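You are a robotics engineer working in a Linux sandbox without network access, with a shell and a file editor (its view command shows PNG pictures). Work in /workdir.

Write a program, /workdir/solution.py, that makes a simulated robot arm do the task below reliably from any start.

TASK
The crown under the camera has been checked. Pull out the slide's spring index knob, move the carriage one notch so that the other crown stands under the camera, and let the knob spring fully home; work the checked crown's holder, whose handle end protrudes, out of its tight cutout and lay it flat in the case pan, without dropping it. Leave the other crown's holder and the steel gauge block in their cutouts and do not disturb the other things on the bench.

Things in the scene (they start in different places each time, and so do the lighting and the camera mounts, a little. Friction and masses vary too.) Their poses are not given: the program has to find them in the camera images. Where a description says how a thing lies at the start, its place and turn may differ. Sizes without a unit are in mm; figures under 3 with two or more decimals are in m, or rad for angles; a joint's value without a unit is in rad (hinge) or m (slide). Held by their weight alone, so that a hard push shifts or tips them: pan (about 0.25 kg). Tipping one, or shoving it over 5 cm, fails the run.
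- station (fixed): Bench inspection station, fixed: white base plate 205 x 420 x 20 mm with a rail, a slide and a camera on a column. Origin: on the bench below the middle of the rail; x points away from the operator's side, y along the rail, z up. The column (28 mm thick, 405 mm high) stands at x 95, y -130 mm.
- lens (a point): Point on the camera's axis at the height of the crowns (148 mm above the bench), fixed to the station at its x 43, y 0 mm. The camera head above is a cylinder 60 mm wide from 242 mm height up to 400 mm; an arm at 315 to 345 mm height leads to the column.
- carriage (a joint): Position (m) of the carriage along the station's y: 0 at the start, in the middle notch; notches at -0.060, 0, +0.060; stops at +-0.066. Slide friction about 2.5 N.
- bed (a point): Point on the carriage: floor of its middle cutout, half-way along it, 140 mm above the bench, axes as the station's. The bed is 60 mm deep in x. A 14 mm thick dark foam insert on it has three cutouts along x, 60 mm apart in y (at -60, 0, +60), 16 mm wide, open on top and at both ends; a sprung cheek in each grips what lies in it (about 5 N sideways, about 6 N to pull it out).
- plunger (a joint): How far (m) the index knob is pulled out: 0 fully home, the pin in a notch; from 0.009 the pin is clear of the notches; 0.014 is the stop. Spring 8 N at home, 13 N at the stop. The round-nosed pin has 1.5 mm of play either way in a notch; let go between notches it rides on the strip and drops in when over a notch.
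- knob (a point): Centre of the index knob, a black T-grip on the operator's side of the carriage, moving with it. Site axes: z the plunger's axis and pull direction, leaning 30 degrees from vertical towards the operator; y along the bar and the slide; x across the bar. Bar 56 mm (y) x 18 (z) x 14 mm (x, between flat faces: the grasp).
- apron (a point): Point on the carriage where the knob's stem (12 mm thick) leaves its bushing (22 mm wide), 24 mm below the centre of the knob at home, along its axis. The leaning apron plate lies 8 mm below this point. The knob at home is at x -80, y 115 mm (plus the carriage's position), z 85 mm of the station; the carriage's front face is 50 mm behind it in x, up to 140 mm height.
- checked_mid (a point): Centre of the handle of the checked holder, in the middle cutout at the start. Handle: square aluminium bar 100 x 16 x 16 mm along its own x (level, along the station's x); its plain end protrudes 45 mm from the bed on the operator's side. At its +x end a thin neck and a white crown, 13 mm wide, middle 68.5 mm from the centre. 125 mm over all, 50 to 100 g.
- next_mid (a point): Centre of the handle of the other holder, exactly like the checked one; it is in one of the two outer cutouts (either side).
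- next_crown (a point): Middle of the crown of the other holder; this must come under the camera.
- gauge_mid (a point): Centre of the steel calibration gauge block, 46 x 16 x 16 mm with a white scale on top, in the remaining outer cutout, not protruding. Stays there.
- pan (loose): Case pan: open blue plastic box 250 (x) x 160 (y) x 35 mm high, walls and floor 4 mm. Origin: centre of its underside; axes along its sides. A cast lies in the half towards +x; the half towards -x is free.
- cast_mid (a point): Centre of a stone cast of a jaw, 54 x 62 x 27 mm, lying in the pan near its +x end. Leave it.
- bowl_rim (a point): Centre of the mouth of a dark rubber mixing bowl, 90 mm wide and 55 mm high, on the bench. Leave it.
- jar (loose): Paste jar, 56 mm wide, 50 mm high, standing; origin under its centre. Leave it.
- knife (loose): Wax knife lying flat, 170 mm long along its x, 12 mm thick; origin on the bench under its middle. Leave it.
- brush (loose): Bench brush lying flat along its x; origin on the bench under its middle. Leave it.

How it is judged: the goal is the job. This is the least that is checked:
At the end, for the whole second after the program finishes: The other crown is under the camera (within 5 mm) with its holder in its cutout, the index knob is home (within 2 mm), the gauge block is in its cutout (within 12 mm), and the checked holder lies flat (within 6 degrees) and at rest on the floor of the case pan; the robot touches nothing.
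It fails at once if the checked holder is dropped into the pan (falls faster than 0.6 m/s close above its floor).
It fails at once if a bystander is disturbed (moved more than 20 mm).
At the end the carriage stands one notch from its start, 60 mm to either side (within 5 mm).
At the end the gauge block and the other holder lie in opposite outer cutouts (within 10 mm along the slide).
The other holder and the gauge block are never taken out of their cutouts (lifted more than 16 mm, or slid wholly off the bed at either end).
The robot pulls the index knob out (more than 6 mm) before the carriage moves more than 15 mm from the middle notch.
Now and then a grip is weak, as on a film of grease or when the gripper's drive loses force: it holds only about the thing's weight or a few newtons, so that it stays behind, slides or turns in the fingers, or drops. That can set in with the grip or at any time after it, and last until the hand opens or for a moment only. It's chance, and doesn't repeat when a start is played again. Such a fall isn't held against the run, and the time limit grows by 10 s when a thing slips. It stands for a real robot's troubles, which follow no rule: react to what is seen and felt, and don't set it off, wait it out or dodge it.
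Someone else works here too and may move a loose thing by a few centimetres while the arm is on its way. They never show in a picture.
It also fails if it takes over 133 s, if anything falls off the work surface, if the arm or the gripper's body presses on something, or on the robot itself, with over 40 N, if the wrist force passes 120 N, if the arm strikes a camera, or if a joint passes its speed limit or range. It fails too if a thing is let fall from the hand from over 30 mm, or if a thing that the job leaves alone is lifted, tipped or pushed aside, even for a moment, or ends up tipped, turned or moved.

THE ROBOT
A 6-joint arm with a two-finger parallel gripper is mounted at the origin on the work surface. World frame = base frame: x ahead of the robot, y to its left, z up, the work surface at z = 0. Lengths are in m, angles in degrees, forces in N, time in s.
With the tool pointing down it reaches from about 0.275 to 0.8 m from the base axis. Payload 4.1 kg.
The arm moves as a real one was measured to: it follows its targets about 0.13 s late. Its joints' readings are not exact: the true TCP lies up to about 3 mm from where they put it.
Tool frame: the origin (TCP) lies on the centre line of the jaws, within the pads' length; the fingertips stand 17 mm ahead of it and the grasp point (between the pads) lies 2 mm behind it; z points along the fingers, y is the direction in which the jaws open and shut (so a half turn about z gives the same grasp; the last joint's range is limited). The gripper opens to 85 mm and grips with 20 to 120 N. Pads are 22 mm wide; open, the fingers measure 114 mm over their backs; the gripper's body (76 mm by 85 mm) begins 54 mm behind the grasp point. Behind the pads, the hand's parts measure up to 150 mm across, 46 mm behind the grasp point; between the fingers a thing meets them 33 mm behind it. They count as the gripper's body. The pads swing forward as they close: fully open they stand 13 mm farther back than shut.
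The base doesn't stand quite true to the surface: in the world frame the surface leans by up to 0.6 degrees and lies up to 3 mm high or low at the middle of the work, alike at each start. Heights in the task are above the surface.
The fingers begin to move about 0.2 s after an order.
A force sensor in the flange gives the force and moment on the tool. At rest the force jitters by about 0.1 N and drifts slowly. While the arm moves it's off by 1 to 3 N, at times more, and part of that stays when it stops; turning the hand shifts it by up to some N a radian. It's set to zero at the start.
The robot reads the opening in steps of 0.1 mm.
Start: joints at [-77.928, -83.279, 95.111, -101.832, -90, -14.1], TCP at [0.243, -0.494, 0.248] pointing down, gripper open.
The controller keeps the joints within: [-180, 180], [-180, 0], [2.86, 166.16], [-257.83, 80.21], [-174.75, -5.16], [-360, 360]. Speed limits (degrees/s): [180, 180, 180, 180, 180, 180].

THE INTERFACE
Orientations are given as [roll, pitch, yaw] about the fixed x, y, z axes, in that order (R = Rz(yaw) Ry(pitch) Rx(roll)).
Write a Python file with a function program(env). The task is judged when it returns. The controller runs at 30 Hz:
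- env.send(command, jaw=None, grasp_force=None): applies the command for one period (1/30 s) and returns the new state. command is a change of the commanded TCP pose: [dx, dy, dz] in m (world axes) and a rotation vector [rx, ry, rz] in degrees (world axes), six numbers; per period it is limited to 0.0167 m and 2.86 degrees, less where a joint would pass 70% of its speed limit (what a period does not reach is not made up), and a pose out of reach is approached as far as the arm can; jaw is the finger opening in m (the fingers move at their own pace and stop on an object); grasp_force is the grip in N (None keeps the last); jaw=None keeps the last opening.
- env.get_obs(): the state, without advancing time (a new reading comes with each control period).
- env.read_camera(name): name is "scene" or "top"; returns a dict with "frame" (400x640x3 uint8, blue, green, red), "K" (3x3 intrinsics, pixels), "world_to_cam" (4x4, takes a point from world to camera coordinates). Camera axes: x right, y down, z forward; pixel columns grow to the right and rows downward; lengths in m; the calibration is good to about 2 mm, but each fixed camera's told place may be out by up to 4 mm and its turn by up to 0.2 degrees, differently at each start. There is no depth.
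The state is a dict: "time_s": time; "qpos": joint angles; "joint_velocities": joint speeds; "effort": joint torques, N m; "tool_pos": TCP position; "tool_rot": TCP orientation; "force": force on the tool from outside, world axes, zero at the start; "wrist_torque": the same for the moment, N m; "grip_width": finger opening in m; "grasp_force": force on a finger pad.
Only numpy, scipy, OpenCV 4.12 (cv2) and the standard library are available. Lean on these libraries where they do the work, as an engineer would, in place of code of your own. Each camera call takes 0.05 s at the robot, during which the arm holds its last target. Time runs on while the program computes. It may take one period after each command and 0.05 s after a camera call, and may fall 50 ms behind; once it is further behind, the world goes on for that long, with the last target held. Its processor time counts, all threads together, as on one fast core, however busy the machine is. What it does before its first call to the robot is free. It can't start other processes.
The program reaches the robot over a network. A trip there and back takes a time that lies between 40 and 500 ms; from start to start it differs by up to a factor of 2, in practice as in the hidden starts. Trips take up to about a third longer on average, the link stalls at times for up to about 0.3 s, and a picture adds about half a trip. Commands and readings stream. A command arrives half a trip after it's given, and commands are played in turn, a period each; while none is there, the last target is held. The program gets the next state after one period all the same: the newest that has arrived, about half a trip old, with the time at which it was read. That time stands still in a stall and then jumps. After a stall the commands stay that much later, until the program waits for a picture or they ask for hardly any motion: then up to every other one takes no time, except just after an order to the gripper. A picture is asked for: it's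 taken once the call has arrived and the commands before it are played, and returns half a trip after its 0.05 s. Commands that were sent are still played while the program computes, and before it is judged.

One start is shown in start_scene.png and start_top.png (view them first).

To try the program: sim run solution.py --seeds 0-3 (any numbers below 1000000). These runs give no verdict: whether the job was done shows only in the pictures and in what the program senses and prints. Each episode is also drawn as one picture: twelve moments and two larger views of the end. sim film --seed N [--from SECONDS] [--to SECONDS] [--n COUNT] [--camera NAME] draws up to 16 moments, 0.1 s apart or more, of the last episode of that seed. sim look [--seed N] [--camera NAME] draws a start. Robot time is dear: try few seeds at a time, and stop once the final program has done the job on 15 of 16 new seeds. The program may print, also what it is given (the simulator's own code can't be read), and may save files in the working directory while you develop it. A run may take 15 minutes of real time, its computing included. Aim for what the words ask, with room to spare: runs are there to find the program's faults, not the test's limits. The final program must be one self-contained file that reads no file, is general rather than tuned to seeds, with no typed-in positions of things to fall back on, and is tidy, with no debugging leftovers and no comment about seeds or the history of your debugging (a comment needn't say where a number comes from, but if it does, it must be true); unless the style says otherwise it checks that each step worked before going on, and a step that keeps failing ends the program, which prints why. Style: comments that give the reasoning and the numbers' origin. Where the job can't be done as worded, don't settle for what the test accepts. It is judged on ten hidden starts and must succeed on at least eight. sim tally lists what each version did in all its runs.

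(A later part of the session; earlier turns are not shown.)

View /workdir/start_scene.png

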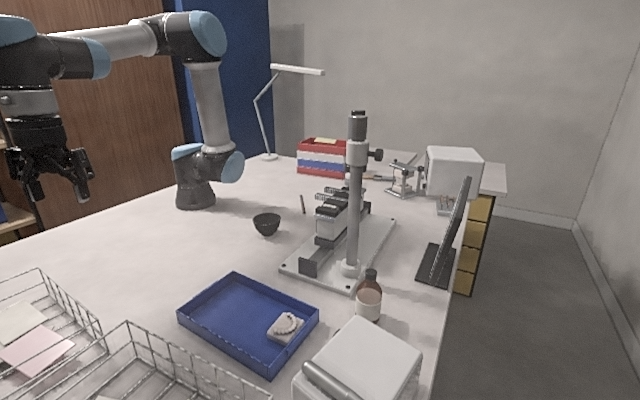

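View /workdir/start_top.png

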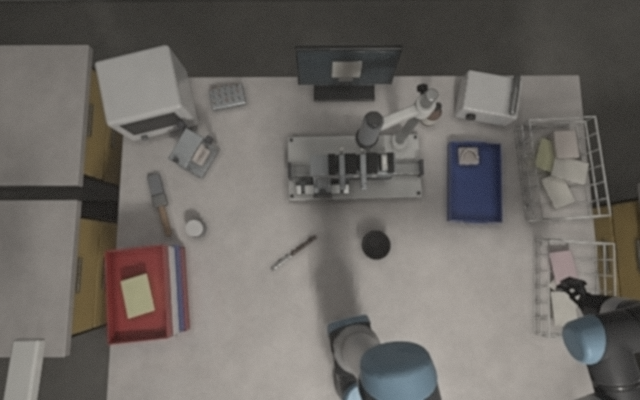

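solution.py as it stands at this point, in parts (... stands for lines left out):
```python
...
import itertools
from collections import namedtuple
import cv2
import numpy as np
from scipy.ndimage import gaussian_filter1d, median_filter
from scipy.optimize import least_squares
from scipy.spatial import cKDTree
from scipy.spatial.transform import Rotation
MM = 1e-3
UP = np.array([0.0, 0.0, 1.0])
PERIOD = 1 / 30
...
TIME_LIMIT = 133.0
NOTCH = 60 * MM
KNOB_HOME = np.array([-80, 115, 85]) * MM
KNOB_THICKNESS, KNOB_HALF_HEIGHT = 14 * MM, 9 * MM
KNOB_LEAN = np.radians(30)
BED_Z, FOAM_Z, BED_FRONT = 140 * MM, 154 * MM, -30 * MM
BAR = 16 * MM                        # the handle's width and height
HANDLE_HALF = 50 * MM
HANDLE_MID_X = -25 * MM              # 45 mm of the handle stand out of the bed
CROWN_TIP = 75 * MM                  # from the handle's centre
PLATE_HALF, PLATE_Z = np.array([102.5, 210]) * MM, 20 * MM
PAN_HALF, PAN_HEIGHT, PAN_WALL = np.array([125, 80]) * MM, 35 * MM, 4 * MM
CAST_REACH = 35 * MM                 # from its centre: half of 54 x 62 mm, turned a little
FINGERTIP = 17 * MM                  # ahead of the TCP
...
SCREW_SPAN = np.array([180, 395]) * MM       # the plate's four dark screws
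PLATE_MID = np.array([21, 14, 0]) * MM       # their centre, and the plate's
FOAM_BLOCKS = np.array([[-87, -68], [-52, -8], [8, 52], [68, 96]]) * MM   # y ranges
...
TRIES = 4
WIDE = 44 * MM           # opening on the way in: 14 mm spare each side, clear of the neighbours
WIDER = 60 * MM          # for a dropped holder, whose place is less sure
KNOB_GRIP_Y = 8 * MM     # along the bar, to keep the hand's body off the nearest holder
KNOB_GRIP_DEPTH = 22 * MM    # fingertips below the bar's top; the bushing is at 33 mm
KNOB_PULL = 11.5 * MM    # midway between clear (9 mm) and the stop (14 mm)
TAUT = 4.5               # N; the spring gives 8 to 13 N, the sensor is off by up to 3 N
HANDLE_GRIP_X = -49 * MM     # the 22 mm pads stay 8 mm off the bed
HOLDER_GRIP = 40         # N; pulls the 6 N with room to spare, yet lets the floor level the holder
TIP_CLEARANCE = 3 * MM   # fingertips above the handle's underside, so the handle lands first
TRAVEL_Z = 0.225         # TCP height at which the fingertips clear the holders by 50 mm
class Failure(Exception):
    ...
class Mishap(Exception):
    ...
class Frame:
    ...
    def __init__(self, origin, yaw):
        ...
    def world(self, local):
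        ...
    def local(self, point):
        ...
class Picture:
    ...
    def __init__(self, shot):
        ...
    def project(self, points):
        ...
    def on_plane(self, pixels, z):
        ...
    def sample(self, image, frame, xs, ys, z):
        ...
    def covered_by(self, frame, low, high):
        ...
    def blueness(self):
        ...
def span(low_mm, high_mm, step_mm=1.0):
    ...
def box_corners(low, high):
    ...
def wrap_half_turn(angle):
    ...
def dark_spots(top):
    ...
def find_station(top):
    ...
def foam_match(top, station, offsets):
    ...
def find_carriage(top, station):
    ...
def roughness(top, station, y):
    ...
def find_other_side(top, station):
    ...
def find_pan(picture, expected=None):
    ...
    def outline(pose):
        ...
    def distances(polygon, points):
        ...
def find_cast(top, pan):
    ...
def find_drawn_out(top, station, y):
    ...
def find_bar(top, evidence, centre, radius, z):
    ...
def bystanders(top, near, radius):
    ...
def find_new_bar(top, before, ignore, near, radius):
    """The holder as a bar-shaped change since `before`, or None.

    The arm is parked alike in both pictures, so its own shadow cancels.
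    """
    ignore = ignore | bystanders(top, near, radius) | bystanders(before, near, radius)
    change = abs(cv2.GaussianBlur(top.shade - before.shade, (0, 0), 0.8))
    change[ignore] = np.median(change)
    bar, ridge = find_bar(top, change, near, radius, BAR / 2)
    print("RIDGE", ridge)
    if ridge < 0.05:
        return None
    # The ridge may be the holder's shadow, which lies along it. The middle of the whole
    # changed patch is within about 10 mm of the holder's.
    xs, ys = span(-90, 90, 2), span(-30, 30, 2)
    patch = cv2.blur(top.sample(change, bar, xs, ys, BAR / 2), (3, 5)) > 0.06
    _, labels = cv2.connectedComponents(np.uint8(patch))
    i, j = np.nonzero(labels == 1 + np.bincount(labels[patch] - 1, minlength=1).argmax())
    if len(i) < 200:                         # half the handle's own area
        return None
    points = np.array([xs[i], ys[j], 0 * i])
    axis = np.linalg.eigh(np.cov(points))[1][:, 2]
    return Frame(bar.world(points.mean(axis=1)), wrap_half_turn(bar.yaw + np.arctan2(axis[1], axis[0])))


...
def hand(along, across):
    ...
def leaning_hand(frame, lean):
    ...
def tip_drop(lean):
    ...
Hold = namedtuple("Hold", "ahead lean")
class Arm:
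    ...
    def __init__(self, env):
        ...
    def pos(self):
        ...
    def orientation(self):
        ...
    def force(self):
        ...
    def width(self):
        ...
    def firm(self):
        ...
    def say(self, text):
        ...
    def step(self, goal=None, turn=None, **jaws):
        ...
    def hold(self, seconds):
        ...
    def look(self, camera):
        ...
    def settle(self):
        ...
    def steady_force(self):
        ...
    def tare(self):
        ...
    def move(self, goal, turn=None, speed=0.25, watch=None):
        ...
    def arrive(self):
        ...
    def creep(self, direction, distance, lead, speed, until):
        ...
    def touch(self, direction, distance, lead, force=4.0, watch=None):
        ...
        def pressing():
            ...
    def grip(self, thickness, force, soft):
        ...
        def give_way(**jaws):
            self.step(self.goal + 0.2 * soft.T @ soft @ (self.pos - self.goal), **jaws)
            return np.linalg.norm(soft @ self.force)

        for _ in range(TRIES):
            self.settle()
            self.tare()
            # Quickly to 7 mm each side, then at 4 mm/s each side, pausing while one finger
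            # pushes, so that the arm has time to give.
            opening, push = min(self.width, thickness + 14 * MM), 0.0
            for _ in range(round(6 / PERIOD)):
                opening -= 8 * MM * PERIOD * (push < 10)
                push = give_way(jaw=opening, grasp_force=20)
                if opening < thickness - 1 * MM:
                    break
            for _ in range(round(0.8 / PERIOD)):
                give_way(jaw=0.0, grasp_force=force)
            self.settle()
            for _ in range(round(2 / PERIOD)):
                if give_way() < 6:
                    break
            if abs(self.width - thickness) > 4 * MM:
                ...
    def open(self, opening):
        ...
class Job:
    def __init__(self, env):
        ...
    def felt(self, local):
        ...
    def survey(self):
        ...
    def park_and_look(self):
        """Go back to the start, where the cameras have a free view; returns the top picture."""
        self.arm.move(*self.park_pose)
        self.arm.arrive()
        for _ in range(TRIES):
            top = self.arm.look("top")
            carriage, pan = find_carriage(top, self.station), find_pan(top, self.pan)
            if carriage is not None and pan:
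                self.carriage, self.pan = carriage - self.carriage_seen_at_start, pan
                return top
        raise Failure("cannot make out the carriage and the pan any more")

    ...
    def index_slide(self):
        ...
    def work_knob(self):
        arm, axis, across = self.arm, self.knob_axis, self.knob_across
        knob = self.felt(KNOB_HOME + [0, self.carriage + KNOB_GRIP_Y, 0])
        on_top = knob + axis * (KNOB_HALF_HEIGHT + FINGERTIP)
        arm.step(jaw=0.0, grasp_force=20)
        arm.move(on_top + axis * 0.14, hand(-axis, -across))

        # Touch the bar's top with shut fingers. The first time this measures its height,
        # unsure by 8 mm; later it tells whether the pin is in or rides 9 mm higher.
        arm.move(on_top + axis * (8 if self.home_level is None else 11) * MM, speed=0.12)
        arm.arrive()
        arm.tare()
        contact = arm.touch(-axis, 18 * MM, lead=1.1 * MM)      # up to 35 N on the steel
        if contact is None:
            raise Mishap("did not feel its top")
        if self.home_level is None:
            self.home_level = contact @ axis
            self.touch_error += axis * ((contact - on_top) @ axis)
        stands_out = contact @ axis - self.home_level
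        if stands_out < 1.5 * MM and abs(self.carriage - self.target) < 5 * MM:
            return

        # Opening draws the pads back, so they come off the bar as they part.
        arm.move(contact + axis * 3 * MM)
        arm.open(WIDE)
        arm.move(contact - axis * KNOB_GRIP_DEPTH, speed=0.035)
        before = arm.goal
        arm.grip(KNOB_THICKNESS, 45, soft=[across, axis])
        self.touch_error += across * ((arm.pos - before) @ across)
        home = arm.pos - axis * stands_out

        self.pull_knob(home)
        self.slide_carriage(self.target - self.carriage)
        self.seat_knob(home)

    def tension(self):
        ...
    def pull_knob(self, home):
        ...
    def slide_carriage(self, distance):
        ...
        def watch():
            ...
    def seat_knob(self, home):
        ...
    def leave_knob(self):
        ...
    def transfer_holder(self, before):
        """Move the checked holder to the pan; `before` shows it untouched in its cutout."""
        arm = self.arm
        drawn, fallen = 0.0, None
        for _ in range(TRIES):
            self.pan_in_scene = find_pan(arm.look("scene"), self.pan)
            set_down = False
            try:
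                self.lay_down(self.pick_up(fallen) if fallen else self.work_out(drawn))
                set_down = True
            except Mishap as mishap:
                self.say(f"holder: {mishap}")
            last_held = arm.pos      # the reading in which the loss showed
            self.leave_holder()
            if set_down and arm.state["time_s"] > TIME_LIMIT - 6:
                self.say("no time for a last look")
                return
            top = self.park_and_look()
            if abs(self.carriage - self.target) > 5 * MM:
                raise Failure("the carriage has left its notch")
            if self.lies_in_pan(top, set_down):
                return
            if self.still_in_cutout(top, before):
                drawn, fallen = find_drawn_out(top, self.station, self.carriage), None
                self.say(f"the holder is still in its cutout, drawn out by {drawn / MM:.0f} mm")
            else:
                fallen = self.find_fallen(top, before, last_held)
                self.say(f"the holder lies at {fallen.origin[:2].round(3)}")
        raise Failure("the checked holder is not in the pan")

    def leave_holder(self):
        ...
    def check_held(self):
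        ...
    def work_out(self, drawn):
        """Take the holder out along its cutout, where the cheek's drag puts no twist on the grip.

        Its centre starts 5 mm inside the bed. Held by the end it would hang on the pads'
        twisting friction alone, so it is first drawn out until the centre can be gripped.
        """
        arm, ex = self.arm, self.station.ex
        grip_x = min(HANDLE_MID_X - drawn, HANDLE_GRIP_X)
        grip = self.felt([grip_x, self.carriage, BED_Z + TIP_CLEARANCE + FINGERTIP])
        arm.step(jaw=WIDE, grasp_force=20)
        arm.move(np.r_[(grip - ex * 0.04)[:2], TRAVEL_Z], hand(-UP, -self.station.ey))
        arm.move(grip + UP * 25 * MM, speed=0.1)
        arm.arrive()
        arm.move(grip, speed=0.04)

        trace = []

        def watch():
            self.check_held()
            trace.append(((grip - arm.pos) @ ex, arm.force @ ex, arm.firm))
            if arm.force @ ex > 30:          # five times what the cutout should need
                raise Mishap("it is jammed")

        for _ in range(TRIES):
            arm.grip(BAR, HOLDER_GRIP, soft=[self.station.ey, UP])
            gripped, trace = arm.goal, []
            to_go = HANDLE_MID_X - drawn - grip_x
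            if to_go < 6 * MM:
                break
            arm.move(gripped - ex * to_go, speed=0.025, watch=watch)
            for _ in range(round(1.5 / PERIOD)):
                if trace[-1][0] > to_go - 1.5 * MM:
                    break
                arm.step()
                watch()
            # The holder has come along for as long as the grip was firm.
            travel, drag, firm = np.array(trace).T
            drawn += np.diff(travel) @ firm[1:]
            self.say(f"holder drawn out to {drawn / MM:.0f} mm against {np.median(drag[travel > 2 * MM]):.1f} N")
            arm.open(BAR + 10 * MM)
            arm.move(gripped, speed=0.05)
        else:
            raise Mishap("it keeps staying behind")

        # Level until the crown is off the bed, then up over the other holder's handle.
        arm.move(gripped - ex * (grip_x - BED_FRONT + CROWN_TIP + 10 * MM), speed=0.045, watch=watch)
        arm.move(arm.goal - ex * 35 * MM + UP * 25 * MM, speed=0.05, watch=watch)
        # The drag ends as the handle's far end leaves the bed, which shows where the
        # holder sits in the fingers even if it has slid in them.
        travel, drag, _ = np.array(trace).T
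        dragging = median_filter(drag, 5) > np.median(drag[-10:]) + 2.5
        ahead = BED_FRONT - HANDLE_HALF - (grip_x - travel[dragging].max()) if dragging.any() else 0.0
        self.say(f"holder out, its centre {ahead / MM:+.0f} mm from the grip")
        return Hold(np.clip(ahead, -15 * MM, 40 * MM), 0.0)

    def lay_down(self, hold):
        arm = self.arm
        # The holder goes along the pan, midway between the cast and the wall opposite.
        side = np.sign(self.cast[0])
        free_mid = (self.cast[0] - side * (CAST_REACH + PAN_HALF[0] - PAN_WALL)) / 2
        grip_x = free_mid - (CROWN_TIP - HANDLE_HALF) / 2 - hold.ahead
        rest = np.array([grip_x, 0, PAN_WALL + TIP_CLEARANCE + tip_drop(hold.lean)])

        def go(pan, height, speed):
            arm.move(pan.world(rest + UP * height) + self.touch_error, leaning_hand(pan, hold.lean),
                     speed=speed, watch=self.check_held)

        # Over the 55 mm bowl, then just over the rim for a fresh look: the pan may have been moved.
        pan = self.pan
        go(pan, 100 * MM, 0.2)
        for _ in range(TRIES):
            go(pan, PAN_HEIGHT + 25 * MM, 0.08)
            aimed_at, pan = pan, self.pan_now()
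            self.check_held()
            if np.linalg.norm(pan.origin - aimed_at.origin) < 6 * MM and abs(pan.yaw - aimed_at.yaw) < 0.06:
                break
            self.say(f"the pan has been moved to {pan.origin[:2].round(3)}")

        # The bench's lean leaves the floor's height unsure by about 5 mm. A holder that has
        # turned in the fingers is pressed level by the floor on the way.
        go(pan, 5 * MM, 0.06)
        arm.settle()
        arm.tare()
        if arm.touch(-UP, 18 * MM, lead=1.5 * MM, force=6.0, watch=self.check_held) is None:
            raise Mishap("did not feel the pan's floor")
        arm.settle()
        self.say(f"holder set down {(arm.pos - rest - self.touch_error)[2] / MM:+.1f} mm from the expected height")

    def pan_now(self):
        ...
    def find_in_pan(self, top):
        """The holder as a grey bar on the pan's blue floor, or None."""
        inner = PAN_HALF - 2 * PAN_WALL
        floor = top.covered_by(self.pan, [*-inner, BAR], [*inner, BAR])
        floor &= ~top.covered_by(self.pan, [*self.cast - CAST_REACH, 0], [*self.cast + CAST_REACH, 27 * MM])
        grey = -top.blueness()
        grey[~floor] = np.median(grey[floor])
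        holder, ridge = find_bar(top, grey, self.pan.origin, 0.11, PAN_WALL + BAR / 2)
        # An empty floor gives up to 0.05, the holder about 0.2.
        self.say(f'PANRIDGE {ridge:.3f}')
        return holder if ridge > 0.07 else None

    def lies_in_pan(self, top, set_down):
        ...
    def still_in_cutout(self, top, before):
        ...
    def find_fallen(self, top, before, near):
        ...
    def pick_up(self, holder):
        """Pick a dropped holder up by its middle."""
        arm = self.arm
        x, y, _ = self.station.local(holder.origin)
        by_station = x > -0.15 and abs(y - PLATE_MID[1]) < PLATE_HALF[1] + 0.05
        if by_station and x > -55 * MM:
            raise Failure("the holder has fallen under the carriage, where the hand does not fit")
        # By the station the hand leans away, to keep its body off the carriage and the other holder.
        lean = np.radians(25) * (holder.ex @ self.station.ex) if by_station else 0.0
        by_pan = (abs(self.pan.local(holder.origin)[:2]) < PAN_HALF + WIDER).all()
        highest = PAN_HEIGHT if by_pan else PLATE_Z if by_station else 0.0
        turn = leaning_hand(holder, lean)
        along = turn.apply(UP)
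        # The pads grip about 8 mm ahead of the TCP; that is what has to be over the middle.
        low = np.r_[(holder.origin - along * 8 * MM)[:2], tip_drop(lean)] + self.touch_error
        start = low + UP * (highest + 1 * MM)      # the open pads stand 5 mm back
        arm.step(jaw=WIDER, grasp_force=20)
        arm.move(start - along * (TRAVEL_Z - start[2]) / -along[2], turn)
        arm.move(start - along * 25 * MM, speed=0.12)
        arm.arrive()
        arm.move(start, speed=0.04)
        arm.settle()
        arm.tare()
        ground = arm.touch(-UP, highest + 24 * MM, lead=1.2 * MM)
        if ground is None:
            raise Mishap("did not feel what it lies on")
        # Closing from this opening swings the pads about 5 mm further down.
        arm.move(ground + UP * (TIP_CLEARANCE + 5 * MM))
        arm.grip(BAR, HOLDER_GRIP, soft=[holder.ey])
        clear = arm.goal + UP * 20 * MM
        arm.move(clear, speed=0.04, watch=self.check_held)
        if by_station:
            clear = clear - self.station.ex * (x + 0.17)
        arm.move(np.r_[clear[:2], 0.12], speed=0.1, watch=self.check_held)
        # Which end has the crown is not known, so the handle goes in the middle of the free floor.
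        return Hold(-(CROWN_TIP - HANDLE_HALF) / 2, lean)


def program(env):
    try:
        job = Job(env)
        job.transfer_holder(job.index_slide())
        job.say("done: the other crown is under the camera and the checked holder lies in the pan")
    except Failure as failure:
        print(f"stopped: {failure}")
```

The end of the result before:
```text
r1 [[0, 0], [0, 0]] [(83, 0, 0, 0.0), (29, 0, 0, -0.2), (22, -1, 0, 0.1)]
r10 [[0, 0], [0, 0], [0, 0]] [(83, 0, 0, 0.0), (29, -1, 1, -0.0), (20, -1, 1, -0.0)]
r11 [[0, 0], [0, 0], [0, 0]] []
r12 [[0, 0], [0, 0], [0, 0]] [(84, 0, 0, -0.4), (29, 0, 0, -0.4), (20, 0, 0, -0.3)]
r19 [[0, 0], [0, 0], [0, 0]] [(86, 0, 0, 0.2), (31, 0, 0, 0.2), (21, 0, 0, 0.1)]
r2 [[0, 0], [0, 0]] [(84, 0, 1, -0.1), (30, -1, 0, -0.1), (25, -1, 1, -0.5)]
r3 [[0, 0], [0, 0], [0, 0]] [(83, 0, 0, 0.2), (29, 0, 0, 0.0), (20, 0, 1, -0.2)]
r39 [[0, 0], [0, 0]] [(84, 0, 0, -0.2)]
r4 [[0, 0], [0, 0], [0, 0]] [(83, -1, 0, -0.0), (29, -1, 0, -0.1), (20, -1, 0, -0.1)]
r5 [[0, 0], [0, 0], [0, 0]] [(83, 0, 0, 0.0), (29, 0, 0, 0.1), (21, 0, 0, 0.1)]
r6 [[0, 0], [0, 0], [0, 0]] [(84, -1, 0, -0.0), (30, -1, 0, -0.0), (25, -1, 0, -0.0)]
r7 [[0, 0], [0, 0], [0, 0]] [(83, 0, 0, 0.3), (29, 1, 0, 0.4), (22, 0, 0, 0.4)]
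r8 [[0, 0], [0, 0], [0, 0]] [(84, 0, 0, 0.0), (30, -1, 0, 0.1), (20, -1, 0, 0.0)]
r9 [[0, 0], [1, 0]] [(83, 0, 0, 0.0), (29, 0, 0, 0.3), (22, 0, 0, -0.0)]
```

```bash
cd /workdir; python3 - <<'E'
s=open('solution.py').read()
def rep(a,b,n=1):
    global s
    assert s.count(a)==n,(a,s.count(a)); s=s.replace(a,b)
def between(a,b,new):
    global s
    i=s.index(a); j=s.index(b,i); s=s[:i]+new+s[j:]
rep('    print("RIDGE", ridge)\n','')
rep("        self.say(f'PANRIDGE {ridge:.3f}')\n","")
rep("An empty floor gives up to 0.05, the holder about 0.2.","An empty floor measured up to 0.05; the holder about 0.2, or 0.1 in glare.")
rep("ridge > 0.07 else","ridge > 0.065 else")
rep("""                self.carriage, self.pan = carriage - self.carriage_seen_at_start, pan
""","""                self.carriage = carriage - self.carriage_seen_at_start
                self.pan, self.cast = pan, find_cast(top, pan)
""")
between("        # Over the 55 mm bowl, then","        arm.tare()\n        if arm.touch(-UP, 18",'''        # Over the 55 mm bowl. The pan may be moved meanwhile, so it is looked at again from
        # over its rim and from just over its floor, which the bench's lean puts up to 5 mm off.
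        # A holder that has turned in the fingers is pressed level by the floor on the way.
        pan = self.pan
        go(pan, 100 * MM, 0.2)
        for _ in range(TRIES):
            for height in (PAN_HEIGHT + 25 * MM, 5 * MM):
                go(pan, height, 0.07)
                seen = self.pan_now()
                self.check_held()
                moved = np.linalg.norm(seen.origin - pan.origin) > 6 * MM or abs(seen.yaw - pan.yaw) > 0.06
                if moved:
                    break
            if not moved:
                break
            self.say(f"the pan has been moved to {seen.origin[:2].round(3)}")
            go(pan, PAN_HEIGHT + 25 * MM, 0.07)
            pan = seen
        else:
            raise Failure("the pan does not stay in one place")

''')
rep("""        # Level until the crown is off the bed, then up over the other holder's handle.
""","""        # Level until the crown is off the bed, then up over the other holder's handle.
        # From here on the jaws stay shut even if the grip weakens: the readings are too old
        # to tell that the cutout would still carry the holder when they opened.
""")
rep("ex * 35 * MM + UP * 25 * MM, speed=0.05","ex * 35 * MM + UP * 32 * MM, speed=0.055")
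between("        by_station = x > -0.15","        turn = leaning_hand(holder",'''        beside = abs(y - PLATE_MID[1]) - PLATE_HALF[1]       # how far beyond the plate's ends
        by_station = x > -0.15 and beside < 0.05
        if x > -55 * MM and beside < 0:
            raise Failure("the holder has fallen under the carriage, where the hand does not fit")
        # By the station the hand leans away, to keep its body off the carriage and the other holder.
        lean = np.radians(25) * (holder.ex @ self.station.ex) if by_station else 0.0
        # The fingers feel their way down from the highest thing that they could land on.
        by_pan = (abs(self.pan.local(holder.origin)[:2]) < PAN_HALF + WIDER).all()
        by_plate = by_station and x > PLATE_MID[0] - PLATE_HALF[0] - 40 * MM
        highest = PAN_HEIGHT if by_pan else PLATE_Z if by_plate else 0.0
''')
rep("""        arm.move(start - along * (TRAVEL_Z - start[2]) / -along[2], turn)
""","""        stand_off = self.station.ex * (x + 0.17) * by_station    # out from under the other holder
        arm.move(np.r_[(start - stand_off)[:2], TRAVEL_Z], turn)
""")
between("        clear = arm.goal + UP * 20 * MM","\n\ndef program(",'''        arm.move(arm.goal + UP * 20 * MM, speed=0.04, watch=self.check_held)
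        arm.move(np.r_[(arm.goal - stand_off)[:2], 0.12], speed=0.1, watch=self.check_held)
        # Which end has the crown is not known; the grip is near the middle of the whole length.
        return Hold(8 * MM * np.sin(lean) - (CROWN_TIP - HANDLE_HALF) / 2, lean)
''')
rep("""            last_held = arm.pos      # the reading in which the loss showed
""","""            last_held = arm.pos
""")
rep("""        if abs(self.width - thickness) > 4 * MM:""","""        if abs(self.width - thickness) > 4 * MM:""")
open('solution.py','w').write(s)
E
cat solution.py; python3 - <<'E'
import pickle,glob,numpy as np
Q=np.array([o['qpos'] for f in glob.glob('/workdir/data/r[0-9]*.pkl') for c,k,o in pickle.load(open(f,'rb'))[0]]); print(Q.min(0).round(),Q.max(0).round())
E
```

```text
"""Index the inspection slide by one notch and lay the checked holder in the case pan.

The top camera places things to within about 8 mm (its own error and the arm's).
The rest is found by touch: the arm gives by 1 mm per 10 to 25 N and its TCP reading
shows that give, so it can feel for a surface and let the closing jaws centre it.
Every step is checked by feel and then in a picture, and is tried again from what the
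picture shows.
"""
import itertools
from collections import namedtuple

import cv2
import numpy as np
from scipy.ndimage import gaussian_filter1d, median_filter
from scipy.optimize import least_squares
from scipy.spatial import cKDTree
from scipy.spatial.transform import Rotation

MM = 1e-3
UP = np.array([0.0, 0.0, 1.0])
PERIOD = 1 / 30

# ---- From the task description (station axes, m) ----------------------------
TIME_LIMIT = 133.0
NOTCH = 60 * MM
KNOB_HOME = np.array([-80, 115, 85]) * MM
KNOB_THICKNESS, KNOB_HALF_HEIGHT = 14 * MM, 9 * MM
KNOB_LEAN = np.radians(30)
BED_Z, FOAM_Z, BED_FRONT = 140 * MM, 154 * MM, -30 * MM
BAR = 16 * MM                        # the handle's width and height
HANDLE_HALF = 50 * MM
HANDLE_MID_X = -25 * MM              # 45 mm of the handle stand out of the bed
CROWN_TIP = 75 * MM                  # from the handle's centre
PLATE_HALF, PLATE_Z = np.array([102.5, 210]) * MM, 20 * MM
PAN_HALF, PAN_HEIGHT, PAN_WALL = np.array([125, 80]) * MM, 35 * MM, 4 * MM
CAST_REACH = 35 * MM                 # from its centre: half of 54 x 62 mm, turned a little
FINGERTIP = 17 * MM                  # ahead of the TCP

# ---- Measured in rectified top pictures (station axes, m) -------------------
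SCREW_SPAN = np.array([180, 395]) * MM       # the plate's four dark screws
PLATE_MID = np.array([21, 14, 0]) * MM       # their centre, and the plate's
FOAM_BLOCKS = np.array([[-87, -68], [-52, -8], [8, 52], [68, 96]]) * MM   # y ranges

# ---- Choices ----------------------------------------------------------------
TRIES = 4
WIDE = 44 * MM           # opening on the way in: 14 mm spare each side, clear of the neighbours
WIDER = 60 * MM          # for a dropped holder, whose place is less sure
KNOB_GRIP_Y = 8 * MM     # along the bar, to keep the hand's body off the nearest holder
KNOB_GRIP_DEPTH = 22 * MM    # fingertips below the bar's top; the bushing is at 33 mm
KNOB_PULL = 11.5 * MM    # midway between clear (9 mm) and the stop (14 mm)
TAUT = 4.5               # N; the spring gives 8 to 13 N, the sensor is off by up to 3 N
HANDLE_GRIP_X = -49 * MM     # the 22 mm pads stay 8 mm off the bed
HOLDER_GRIP = 40         # N; pulls the 6 N with room to spare, yet lets the floor level the holder
TIP_CLEARANCE = 3 * MM   # fingertips above the handle's underside, so the handle lands first
TRAVEL_Z = 0.225         # TCP height at which the fingertips clear the holders by 50 mm


class Failure(Exception):
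    """The job cannot go on; the text says why."""


class Mishap(Exception):
    """One try at a step went wrong; it is worth looking and trying again."""


# =============================================================================
# Seeing
# =============================================================================
class Frame:
    """An upright frame: an origin and a turn about the vertical."""

    def __init__(self, origin, yaw):
        self.origin, self.yaw = np.array(origin, float), yaw
        self.matrix = Rotation.from_euler("z", yaw).as_matrix()
        self.ex, self.ey = self.matrix[:, 0], self.matrix[:, 1]

    def world(self, local):
        return self.origin + np.asarray(local) @ self.matrix.T

    def local(self, point):
        return (np.asarray(point) - self.origin) @ self.matrix


class Picture:
    """One camera frame with its calibration."""

    def __init__(self, shot):
        self.colour = shot["frame"].astype(np.float32)
        # In log brightness a contrast is the same in light and in shade.
        self.shade = np.log(self.colour.mean(axis=2) + 5)
        self.K, self.pose = np.array(shot["K"]), np.array(shot["world_to_cam"])

    def project(self, points):
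        rays = (points @ self.pose[:3, :3].T + self.pose[:3, 3]) @ self.K.T
        return (rays[..., :2] / rays[..., 2:]).astype(np.float32)

    def on_plane(self, pixels, z):
        """The points at height z that are seen at these pixels."""
        to_world = np.linalg.inv(self.pose)
        rays = np.c_[pixels, np.ones(len(pixels))] @ (to_world[:3, :3] @ np.linalg.inv(self.K)).T
        return to_world[:3, 3] + rays * ((z - to_world[2, 3]) / rays[:, 2:])

    def sample(self, image, frame, xs, ys, z):
        """`image` on a level grid of `frame`: a row for each x, a column for each y."""
        grid = np.stack(np.broadcast_arrays(xs[:, None], ys[None, :], z), axis=-1)
        return cv2.remap(image, self.project(frame.world(grid)), None, cv2.INTER_LINEAR)

    def covered_by(self, frame, low, high):
        """The pixels covered by a box between two corners in `frame`."""
        outline = cv2.convexHull(self.project(frame.world(box_corners(low, high))))
        return cv2.fillConvexPoly(np.zeros(self.shade.shape, np.uint8), np.int32(outline.round()), 1) > 0

    def blueness(self):
        """About 0 or less on grey things and 0.3 on the pan, whatever the brightness."""
        blue, green, red = cv2.split(cv2.GaussianBlur(self.colour, (0, 0), 0.7))
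        return (blue - np.maximum(green, red)) / (blue + 15)


def span(low_mm, high_mm, step_mm=1.0):
    return np.arange(low_mm, high_mm + step_mm / 2, step_mm) * MM


def box_corners(low, high):
    return np.array(list(itertools.product(*zip(low, high))))


def wrap_half_turn(angle):
    return (angle + np.pi / 2) % np.pi - np.pi / 2


def dark_spots(top):
    """Sub-pixel centres and strengths of small dark dots."""
    smooth = cv2.GaussianBlur(top.shade, (0, 0), 1.3)
    uu, vv = cv2.Sobel(smooth, -1, 2, 0, ksize=1), cv2.Sobel(smooth, -1, 0, 2, ksize=1)
    uv = cv2.Sobel(smooth, -1, 1, 1, ksize=1) / 4
    # The Hessian's lesser eigenvalue is large on a dot and small along an edge.
    # The screws were measured at 0.07 to 0.11.
    strength = (uu + vv) / 2 - np.hypot((uu - vv) / 2, uv)
    peaks = (strength == cv2.dilate(strength, np.ones((5, 5)))) & (strength > 0.025)
    v, u = np.nonzero(peaks[1:-1, 1:-1])
    v, u = v + 1, u + 1
    du = (smooth[v, u - 1] - smooth[v, u + 1]) / (2 * uu[v, u])
    dv = (smooth[v - 1, u] - smooth[v + 1, u]) / (2 * vv[v, u])
    return np.c_[u + du, v + dv], strength[v, u]


def find_station(top):
    """The station's frame from its screws, or None.

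    Three screws are enough, in case one is hidden. The foam has to be where they put
    it, which rules out chance patterns of other dots.
    """
    pixels, strength = dark_spots(top)
    dots = top.on_plane(pixels, PLATE_Z) * [1, 1, 0]
    tree = cKDTree(dots)
    model = np.array([[-1, -1, 0], [-1, 1, 0], [1, -1, 0], [1, 1, 0]]) * np.r_[SCREW_SPAN, 0] / 2
    sides = dots[None] - dots[:, None]
    # A long side, taken so that the station's x points away from the robot.
    fits = (abs(np.linalg.norm(sides, axis=2) - SCREW_SPAN[1]) < 6 * MM) & (sides[..., 1] > 0)
    best, best_score = None, 0.0
    for a, b in zip(*np.nonzero(fits)):
        across = np.cross(sides[a, b], UP) * SCREW_SPAN[0] / SCREW_SPAN[1]
        for near in (dots[[a, b]], dots[[a, b]] - across):
            miss, index = tree.query(np.r_[near, near + across])
            seen = miss < 5 * MM
            score = strength[index[seen]].sum()
            if seen.sum() < 3 or score <= best_score:
                continue
            want, got = model[seen], dots[index[seen]]
            turn, _ = Rotation.align_vectors(got - got.mean(0), want - want.mean(0))
            station = Frame(got.mean(0) - turn.apply(want.mean(0) + PLATE_MID), turn.as_rotvec()[2])
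            if foam_match(top, station, span(-3, 3)).max() > 0.7:
                best, best_score = station, score
    return best


def foam_match(top, station, offsets):
    """Correlation with the foam's stripes at each carriage offset (0.8 to 0.9 when right)."""
    step = offsets[1] - offsets[0]
    ys = np.arange(-95 * MM, 104 * MM, step)
    in_foam = ((ys[:, None] > FOAM_BLOCKS[:, 0]) & (ys[:, None] < FOAM_BLOCKS[:, 1])).any(axis=1)
    seen_ys = ys[0] + offsets[0] + step * np.arange(len(ys) + len(offsets) - 1)
    profile = top.sample(top.shade, station, span(-16, 16, 2), seen_ys, FOAM_Z).mean(axis=0)
    return cv2.matchTemplate(profile[None], np.float32(~in_foam)[None], cv2.TM_CCOEFF_NORMED)[0]


def find_carriage(top, station):
    """The carriage's position along the rail, or None."""
    offsets = span(-68, 68, 0.25)
    match = foam_match(top, station, offsets)
    return offsets[match.argmax()] if match.max() > 0.65 else None


def roughness(top, station, y):
    """How much the shade changes along the cutout at y, across the bed's front edge.

    A protruding holder is one smooth bar there. Without one the camera sees the bed's
    edge and the carriage's dark foot, which measured 3 to 10 times as rough.
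    """
    strip = top.sample(top.shade, station, span(-50, -15), y + span(-3, 3), BED_Z + BAR)
    return np.abs(gaussian_filter1d(strip.mean(axis=1), 2, order=1, mode="nearest")).sum()


def find_other_side(top, station):
    """+1 or -1: the side on which the other holder lies. None if that is not clear."""
    ratio = roughness(top, station, -NOTCH) / roughness(top, station, NOTCH)
    return 1 if ratio > 1.5 else -1 if ratio < 1 / 1.5 else None


def find_pan(picture, expected=None):
    """The pan's frame, with x away from the robot, or None.

    The box's outline is fitted to the convex part of a blue patch's outline, so a hand
    in front of the pan does no harm. Other blue things fail on size and shape.
    """
    corners = box_corners([*-PAN_HALF, 0], [*PAN_HALF, PAN_HEIGHT])

    def outline(pose):
        return cv2.convexHull(picture.project(Frame([*pose[:2], 0], pose[2]).world(corners)))

    def distances(polygon, points):
        return np.array([cv2.pointPolygonTest(polygon, p, True) for p in points.tolist()])

    blue = picture.blueness() > 0.07
    if expected is not None:
        # It is moved by a few centimetres at most: leave out blue things further off.
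        reach = PAN_HALF + 80 * MM
        blue &= picture.covered_by(expected, [*-reach, 0], [*reach, PAN_HEIGHT])
    patches, _ = cv2.findContours(np.uint8(blue), cv2.RETR_EXTERNAL, cv2.CHAIN_APPROX_NONE)
    for patch in sorted(patches, key=cv2.contourArea, reverse=True)[:4]:
        edge = np.float32(patch[:, 0])
        hull = cv2.convexHull(edge)
        edge = edge[distances(hull, edge) < 1.5][::3]
        if len(edge) < 20:
            continue
        centre, size, angle = cv2.minAreaRect(np.float32(picture.on_plane(edge, PAN_HEIGHT)[:, :2]))
        guess = np.r_[centre, np.radians(angle + (90 if size[0] < size[1] else 0))]
        # The outline is in 32-bit pixels, so the differences need a coarse step: the
        # pose is fitted as 1 + change, which makes that step 0.5 mm and 0.5 mrad.
        fit = least_squares(lambda x: distances(outline(guess + x - 1), edge), np.ones(3),
                            loss="soft_l1", diff_step=5e-4, x_scale=[1, 1, 8], max_nfev=30)
        pose = guess + fit.x - 1
        filled = cv2.contourArea(hull) / cv2.contourArea(outline(pose))
        if 0.8 < filled < 1.2 and np.median(abs(fit.fun)) < 2.5:
            return Frame([*pose[:2], 0], wrap_half_turn(pose[2]))
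    return None


def find_cast(top, pan):
    """The cast's (x, y) in the pan: the least blue patch of its size on the floor."""
    xs, ys = span(-114, 114, 2), span(-66, 66, 2)
    means = cv2.blur(top.sample(top.blueness(), pan, xs, ys, 25 * MM), (23, 23))[11:-11, 11:-11]
    i, j = np.unravel_index(means.argmin(), means.shape)
    return np.array([xs[11 + i], ys[11 + j]])


def find_drawn_out(top, station, y):
    """How far the holder in the cutout at y has been drawn out.

    Its thin neck, 56 mm from the handle's centre, shows as a dark gap once it is over
    the bed. Without a gap it has hardly moved.
    """
    xs = span(-35, 35)
    profile = top.sample(top.shade, station, xs, y + span(-5, 5), BED_Z + BAR / 2).mean(axis=1)
    gap = np.minimum(profile[:-22], profile[22:]) - profile[11:-11]
    return HANDLE_MID_X + 56 * MM - xs[11 + gap.argmax()] if gap.max() > 0.12 else 0.0


def find_bar(top, evidence, centre, radius, z):
    """The holder-sized ridge of `evidence` near `centre`: (frame of its middle, height of ridge)."""
    step = 2.0
    offsets = span(-radius / MM - 80, radius / MM + 80, step)
    inside = np.hypot(*np.meshgrid(offsets, offsets)) < radius
    best, best_score = None, -np.inf
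    for yaw in np.radians(np.arange(-90, 90, 3)):
        frame = Frame([*centre[:2], 0], yaw)
        patch = top.sample(evidence, frame, offsets, offsets, z)
        # Means over 50 x 14 mm. Both halves of the handle have to stand out from both
        # flanks, so that edges and short blobs do not count.
        means = cv2.blur(patch, (7, 25))
        ridge = means - np.maximum(np.roll(means, 12, axis=1), np.roll(means, -12, axis=1))
        front, back = np.roll(ridge, 13, axis=0), np.roll(ridge, -13, axis=0)
        score = np.where(inside, (np.minimum(front, back) + (front + back) / 2) / 2, -np.inf)
        i, j = np.unravel_index(score.argmax(), score.shape)
        if score[i, j] > best_score:
            best, best_score = Frame(frame.world([offsets[i], offsets[j], 0]), yaw), score[i, j]
    return best, best_score


def bystanders(top, near, radius):
    """The pixels of the pan, the bowl and the knife, whose moving also makes bar-shaped changes."""
    blue_or_black = (top.blueness() > 0.07) | (top.shade < np.percentile(top.shade, 75) - 1.3)
    mask = cv2.dilate(np.uint8(blue_or_black), np.ones((5, 5))) > 0
    # The knife is found by its brown handle (ridge 0.03 to 0.06), which is half its 170 mm.
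    # The blade is at the end where the picture has more contrast.
    _, green, red = cv2.split(top.colour)
    handle, ridge = find_bar(top, (red - green) / (red + 10), near, radius + 0.1, 6 * MM)
    if ridge > 0.015:
        blade = max((-1, 1), key=lambda end: abs(np.diff(
            top.sample(top.shade, handle, end * span(55, 115, 2), span(-14, 14, 2), 6 * MM).mean(axis=0))).sum())
        mask |= top.covered_by(handle, [-55 * MM * blade, -16 * MM, 0], [140 * MM * blade, 16 * MM, 0])
    return mask


def find_new_bar(top, before, ignore, near, radius):
    """The holder as a bar-shaped change since `before`, or None.

    The arm is parked alike in both pictures, so its own shadow cancels.
    """
    ignore = ignore | bystanders(top, near, radius) | bystanders(before, near, radius)
    change = abs(cv2.GaussianBlur(top.shade - before.shade, (0, 0), 0.8))
    change[ignore] = np.median(change)
    bar, ridge = find_bar(top, change, near, radius, BAR / 2)
    if ridge < 0.05:
        return None
    # The ridge may be the holder's shadow, which lies along it. The middle of the whole
< truncated lines 317-611 >
...os - axis * stands_out

        self.pull_knob(home)
        self.slide_carriage(self.target - self.carriage)
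        self.seat_knob(home)

    def tension(self):
        return -self.arm.force @ self.knob_axis

    def pull_knob(self, home):
        arm, axis = self.arm, self.knob_axis
        # The spring holds the arm back by about 1 mm, so a second move makes that up.
        for _ in range(2):
            arm.move(arm.goal + axis * (KNOB_PULL - (arm.pos - home) @ axis), speed=0.015)
            arm.settle()
        pull, tension = (arm.pos - home) @ axis, -arm.steady_force() @ axis
        self.say(f"knob out {pull / MM:.1f} mm against {tension:.1f} N")
        if tension < 7 or pull < 10 * MM:
            raise Mishap("it stayed behind")

    def slide_carriage(self, distance):
        arm = self.arm
        along = np.sign(distance) * self.station.ey
        goal = arm.goal + distance * self.station.ey
        slack = 0

        def watch():
            nonlocal slack
            slack = slack + 1 if self.tension() < TAUT else 0
            if slack > 5:
                raise Mishap("it slipped while the carriage was moving")
            if -arm.force @ along > 14:      # the slide's friction is 2.5 N
                arm.step(arm.goal + along * np.clip((arm.pos - arm.goal) @ along, -15 * MM, 0))
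                raise Mishap("the carriage is blocked")

        # Slowly through the pin's 1.5 mm of play and beyond, in case it is not clear.
        if abs(distance) > 8 * MM:
            arm.creep(along, 3 * MM, 3 * MM, 8 * MM, watch)
        arm.move(goal, speed=0.035, watch=watch)
        arm.settle()

    def seat_knob(self, home):
        """Ease the knob in. The spring pulls all the way only if the pin enters a notch.

        It is eased to 2 mm from home, not to 0: the bench's lean and the error in the
        station's turn shift home by up to 1 mm from one notch to the next.
        """
        arm, axis = self.arm, self.knob_axis
        arm.creep(-axis, (arm.pos - home) @ axis - 6 * MM, 2.5 * MM, 8 * MM, lambda: self.tension() < 0)
        if self.tension() > TAUT:
            arm.move(arm.goal - axis * ((arm.goal - home) @ axis - 2 * MM), speed=0.008)
        arm.settle()
        left, tension = (arm.pos - home) @ axis, -arm.steady_force() @ axis
        self.say(f"knob eased in to {left / MM:.1f} mm, the spring still pulling with {tension:.1f} N")
        if tension < TAUT or left > 3.5 * MM:
            raise Mishap("did not feel the pin go in")

    def leave_knob(self):
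        """Let the knob spring the rest of the way, and back off along its axis."""
        arm = self.arm
        if arm.width > 5 * MM:
            arm.open(WIDE)
        arm.move(arm.goal + self.knob_axis * (TRAVEL_Z - arm.goal[2]) / self.knob_axis[2], speed=0.14)

    # ---- The holder ---------------------------------------------------------
    def transfer_holder(self, before):
        """Move the checked holder to the pan; `before` shows it untouched in its cutout."""
        arm = self.arm
        drawn, fallen = 0.0, None
        for _ in range(TRIES):
            self.pan_in_scene = find_pan(arm.look("scene"), self.pan)
            set_down = False
            try:
                self.lay_down(self.pick_up(fallen) if fallen else self.work_out(drawn))
                set_down = True
            except Mishap as mishap:
                self.say(f"holder: {mishap}")
            last_held = arm.pos
            self.leave_holder()
            if set_down and arm.state["time_s"] > TIME_LIMIT - 6:
                self.say("no time for a last look")
                return
            top = self.park_and_look()
            if abs(self.carriage - self.target) > 5 * MM:
                raise Failure("the carriage has left its notch")
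            if self.lies_in_pan(top, set_down):
                return
            if self.still_in_cutout(top, before):
                drawn, fallen = find_drawn_out(top, self.station, self.carriage), None
                self.say(f"the holder is still in its cutout, drawn out by {drawn / MM:.0f} mm")
            else:
                fallen = self.find_fallen(top, before, last_held)
                self.say(f"the holder lies at {fallen.origin[:2].round(3)}")
        raise Failure("the checked holder is not in the pan")

    def leave_holder(self):
        """Open, and back off along the fingers."""
        arm = self.arm
        arm.open(max(30 * MM, arm.width))
        back = -arm.turn.apply(UP)
        arm.move(arm.goal + back * (TRAVEL_Z - arm.goal[2]) / back[2], speed=0.15)

    def check_held(self):
        if self.arm.width < BAR - 6 * MM:
            raise Mishap("it slipped from the fingers")

    def work_out(self, drawn):
        """Take the holder out along its cutout, where the cheek's drag puts no twist on the grip.

        Its centre starts 5 mm inside the bed. Held by the end it would hang on the pads'
        twisting friction alone, so it is first drawn out until the centre can be gripped.
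        """
        arm, ex = self.arm, self.station.ex
        grip_x = min(HANDLE_MID_X - drawn, HANDLE_GRIP_X)
        grip = self.felt([grip_x, self.carriage, BED_Z + TIP_CLEARANCE + FINGERTIP])
        arm.step(jaw=WIDE, grasp_force=20)
        arm.move(np.r_[(grip - ex * 0.04)[:2], TRAVEL_Z], hand(-UP, -self.station.ey))
        arm.move(grip + UP * 25 * MM, speed=0.1)
        arm.arrive()
        arm.move(grip, speed=0.04)

        trace = []

        def watch():
            self.check_held()
            trace.append(((grip - arm.pos) @ ex, arm.force @ ex, arm.firm))
            if arm.force @ ex > 30:          # five times what the cutout should need
                raise Mishap("it is jammed")

        for _ in range(TRIES):
            arm.grip(BAR, HOLDER_GRIP, soft=[self.station.ey, UP])
            gripped, trace = arm.goal, []
            to_go = HANDLE_MID_X - drawn - grip_x
            if to_go < 6 * MM:
                break
            arm.move(gripped - ex * to_go, speed=0.025, watch=watch)
            for _ in range(round(1.5 / PERIOD)):
                if trace[-1][0] > to_go - 1.5 * MM:
                    break
                arm.step()
                watch()
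            # The holder has come along for as long as the grip was firm.
            travel, drag, firm = np.array(trace).T
            drawn += np.diff(travel) @ firm[1:]
            self.say(f"holder drawn out to {drawn / MM:.0f} mm against {np.median(drag[travel > 2 * MM]):.1f} N")
            arm.open(BAR + 10 * MM)
            arm.move(gripped, speed=0.05)
        else:
            raise Mishap("it keeps staying behind")

        # Level until the crown is off the bed, then up over the other holder's handle.
        # From here on the jaws stay shut even if the grip weakens: the readings are too old
        # to tell that the cutout would still carry the holder when they opened.
        arm.move(gripped - ex * (grip_x - BED_FRONT + CROWN_TIP + 10 * MM), speed=0.045, watch=watch)
        arm.move(arm.goal - ex * 35 * MM + UP * 32 * MM, speed=0.055, watch=watch)
        # The drag ends as the handle's far end leaves the bed, which shows where the
        # holder sits in the fingers even if it has slid in them.
        travel, drag, _ = np.array(trace).T
        dragging = median_filter(drag, 5) > np.median(drag[-10:]) + 2.5
        ahead = BED_FRONT - HANDLE_HALF - (grip_x - travel[dragging].max()) if dragging.any() else 0.0
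        self.say(f"holder out, its centre {ahead / MM:+.0f} mm from the grip")
        return Hold(np.clip(ahead, -15 * MM, 40 * MM), 0.0)

    def lay_down(self, hold):
        arm = self.arm
        # The holder goes along the pan, midway between the cast and the wall opposite.
        side = np.sign(self.cast[0])
        free_mid = (self.cast[0] - side * (CAST_REACH + PAN_HALF[0] - PAN_WALL)) / 2
        grip_x = free_mid - (CROWN_TIP - HANDLE_HALF) / 2 - hold.ahead
        rest = np.array([grip_x, 0, PAN_WALL + TIP_CLEARANCE + tip_drop(hold.lean)])

        def go(pan, height, speed):
            arm.move(pan.world(rest + UP * height) + self.touch_error, leaning_hand(pan, hold.lean),
                     speed=speed, watch=self.check_held)

        # Over the 55 mm bowl. The pan may be moved meanwhile, so it is looked at again from
        # over its rim and from just over its floor, which the bench's lean puts up to 5 mm off.
        # A holder that has turned in the fingers is pressed level by the floor on the way.
        pan = self.pan
        go(pan, 100 * MM, 0.2)
        for _ in range(TRIES):
            for height in (PAN_HEIGHT + 25 * MM, 5 * MM):
                go(pan, height, 0.07)
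                seen = self.pan_now()
                self.check_held()
                moved = np.linalg.norm(seen.origin - pan.origin) > 6 * MM or abs(seen.yaw - pan.yaw) > 0.06
                if moved:
                    break
            if not moved:
                break
            self.say(f"the pan has been moved to {seen.origin[:2].round(3)}")
            go(pan, PAN_HEIGHT + 25 * MM, 0.07)
            pan = seen
        else:
            raise Failure("the pan does not stay in one place")

        arm.tare()
        if arm.touch(-UP, 18 * MM, lead=1.5 * MM, force=6.0, watch=self.check_held) is None:
            raise Mishap("did not feel the pan's floor")
        arm.settle()
        self.say(f"holder set down {(arm.pos - rest - self.touch_error)[2] / MM:+.1f} mm from the expected height")

    def pan_now(self):
        """The pan's pose while the arm hides it from the top camera.

        The scene camera's slanting view is off by up to 17 mm, so it only gives the change.
        """
        seen = find_pan(self.arm.look("scene"), self.pan)
        if not (seen and self.pan_in_scene):
            self.say("the scene camera cannot make out the pan; keeping its last seen place")
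            return self.pan
        return Frame(self.pan.origin + seen.origin - self.pan_in_scene.origin,
                     self.pan.yaw + seen.yaw - self.pan_in_scene.yaw)

    # ---- Where is the holder now? -------------------------------------------
    def find_in_pan(self, top):
        """The holder as a grey bar on the pan's blue floor, or None."""
        inner = PAN_HALF - 2 * PAN_WALL
        floor = top.covered_by(self.pan, [*-inner, BAR], [*inner, BAR])
        floor &= ~top.covered_by(self.pan, [*self.cast - CAST_REACH, 0], [*self.cast + CAST_REACH, 27 * MM])
        grey = -top.blueness()
        grey[~floor] = np.median(grey[floor])
        holder, ridge = find_bar(top, grey, self.pan.origin, 0.11, PAN_WALL + BAR / 2)
        # An empty floor measured up to 0.05; the holder about 0.2, or 0.1 in glare.
        return holder if ridge > 0.065 else None

    def lies_in_pan(self, top, set_down):
        """Is it on the pan's floor? If it fell there, it has to be clear of the rim and the cast."""
        holder = self.find_in_pan(top)
        if holder is None or set_down:
            return holder is not None
        points = self.pan.local(holder.world(np.outer(span(-68, 68, 4), [1, 0, 0])))[:, :2]
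        return (abs(points) < PAN_HALF - PAN_WALL).all() and (abs(points - self.cast) > CAST_REACH).any(axis=1).all()

    def still_in_cutout(self, top, before):
        """Does the cutout look more as it did with the holder than like the gauge's?"""
        full = roughness(before, self.station, self.carriage)
        empty = roughness(top, self.station, 2 * self.carriage)
        return roughness(top, self.station, self.carriage) < np.sqrt(full * empty)

    def find_fallen(self, top, before, near):
        """A dropped holder: the bar-shaped change in the picture near where it was lost."""
        in_pan = self.find_in_pan(top)
        if in_pan:
            return in_pan
        # The emptied cutout is a bar-shaped change too.
        carriage = top.covered_by(self.station, [-80 * MM, self.carriage - 95 * MM, 85 * MM],
                                  [55 * MM, self.carriage + 150 * MM, BED_Z + BAR])
        holder = find_new_bar(top, before, carriage, near, 0.2)
        if holder is None:
            raise Failure("the holder has slipped and cannot be made out anywhere")
        return holder

    def pick_up(self, holder):
        """Pick a dropped holder up by its middle."""
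        arm = self.arm
        x, y, _ = self.station.local(holder.origin)
        beside = abs(y - PLATE_MID[1]) - PLATE_HALF[1]       # how far beyond the plate's ends
        by_station = x > -0.15 and beside < 0.05
        if x > -55 * MM and beside < 0:
            raise Failure("the holder has fallen under the carriage, where the hand does not fit")
        # By the station the hand leans away, to keep its body off the carriage and the other holder.
        lean = np.radians(25) * (holder.ex @ self.station.ex) if by_station else 0.0
        # The fingers feel their way down from the highest thing that they could land on.
        by_pan = (abs(self.pan.local(holder.origin)[:2]) < PAN_HALF + WIDER).all()
        by_plate = by_station and x > PLATE_MID[0] - PLATE_HALF[0] - 40 * MM
        highest = PAN_HEIGHT if by_pan else PLATE_Z if by_plate else 0.0
        turn = leaning_hand(holder, lean)
        along = turn.apply(UP)
        # The pads grip about 8 mm ahead of the TCP; that is what has to be over the middle.
        low = np.r_[(holder.origin - along * 8 * MM)[:2], tip_drop(lean)] + self.touch_error
        start = low + UP * (highest + 1 * MM)      # the open pads stand 5 mm back
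        arm.step(jaw=WIDER, grasp_force=20)
        stand_off = self.station.ex * (x + 0.17) * by_station    # out from under the other holder
        arm.move(np.r_[(start - stand_off)[:2], TRAVEL_Z], turn)
        arm.move(start - along * 25 * MM, speed=0.12)
        arm.arrive()
        arm.move(start, speed=0.04)
        arm.settle()
        arm.tare()
        ground = arm.touch(-UP, highest + 24 * MM, lead=1.2 * MM)
        if ground is None:
            raise Mishap("did not feel what it lies on")
        # Closing from this opening swings the pads about 5 mm further down.
        arm.move(ground + UP * (TIP_CLEARANCE + 5 * MM))
        arm.grip(BAR, HOLDER_GRIP, soft=[holder.ey])
        arm.move(arm.goal + UP * 20 * MM, speed=0.04, watch=self.check_held)
        arm.move(np.r_[(arm.goal - stand_off)[:2], 0.12], speed=0.1, watch=self.check_held)
        # Which end has the crown is not known; the grip is near the middle of the whole length.
        return Hold(8 * MM * np.sin(lean) - (CROWN_TIP - HANDLE_HALF) / 2, lean)


def program(env):
    try:
        job = Job(env)
        job.transfer_holder(job.index_slide())
        job.say("done: the other crown is under the camera and the checked holder lies in the pan")
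    except Failure as failure:
        print(f"stopped: {failure}")
[ -78. -137.   77. -183. -105.  -71.] [ 28. -55. 145. -96. -66. 118.]
```

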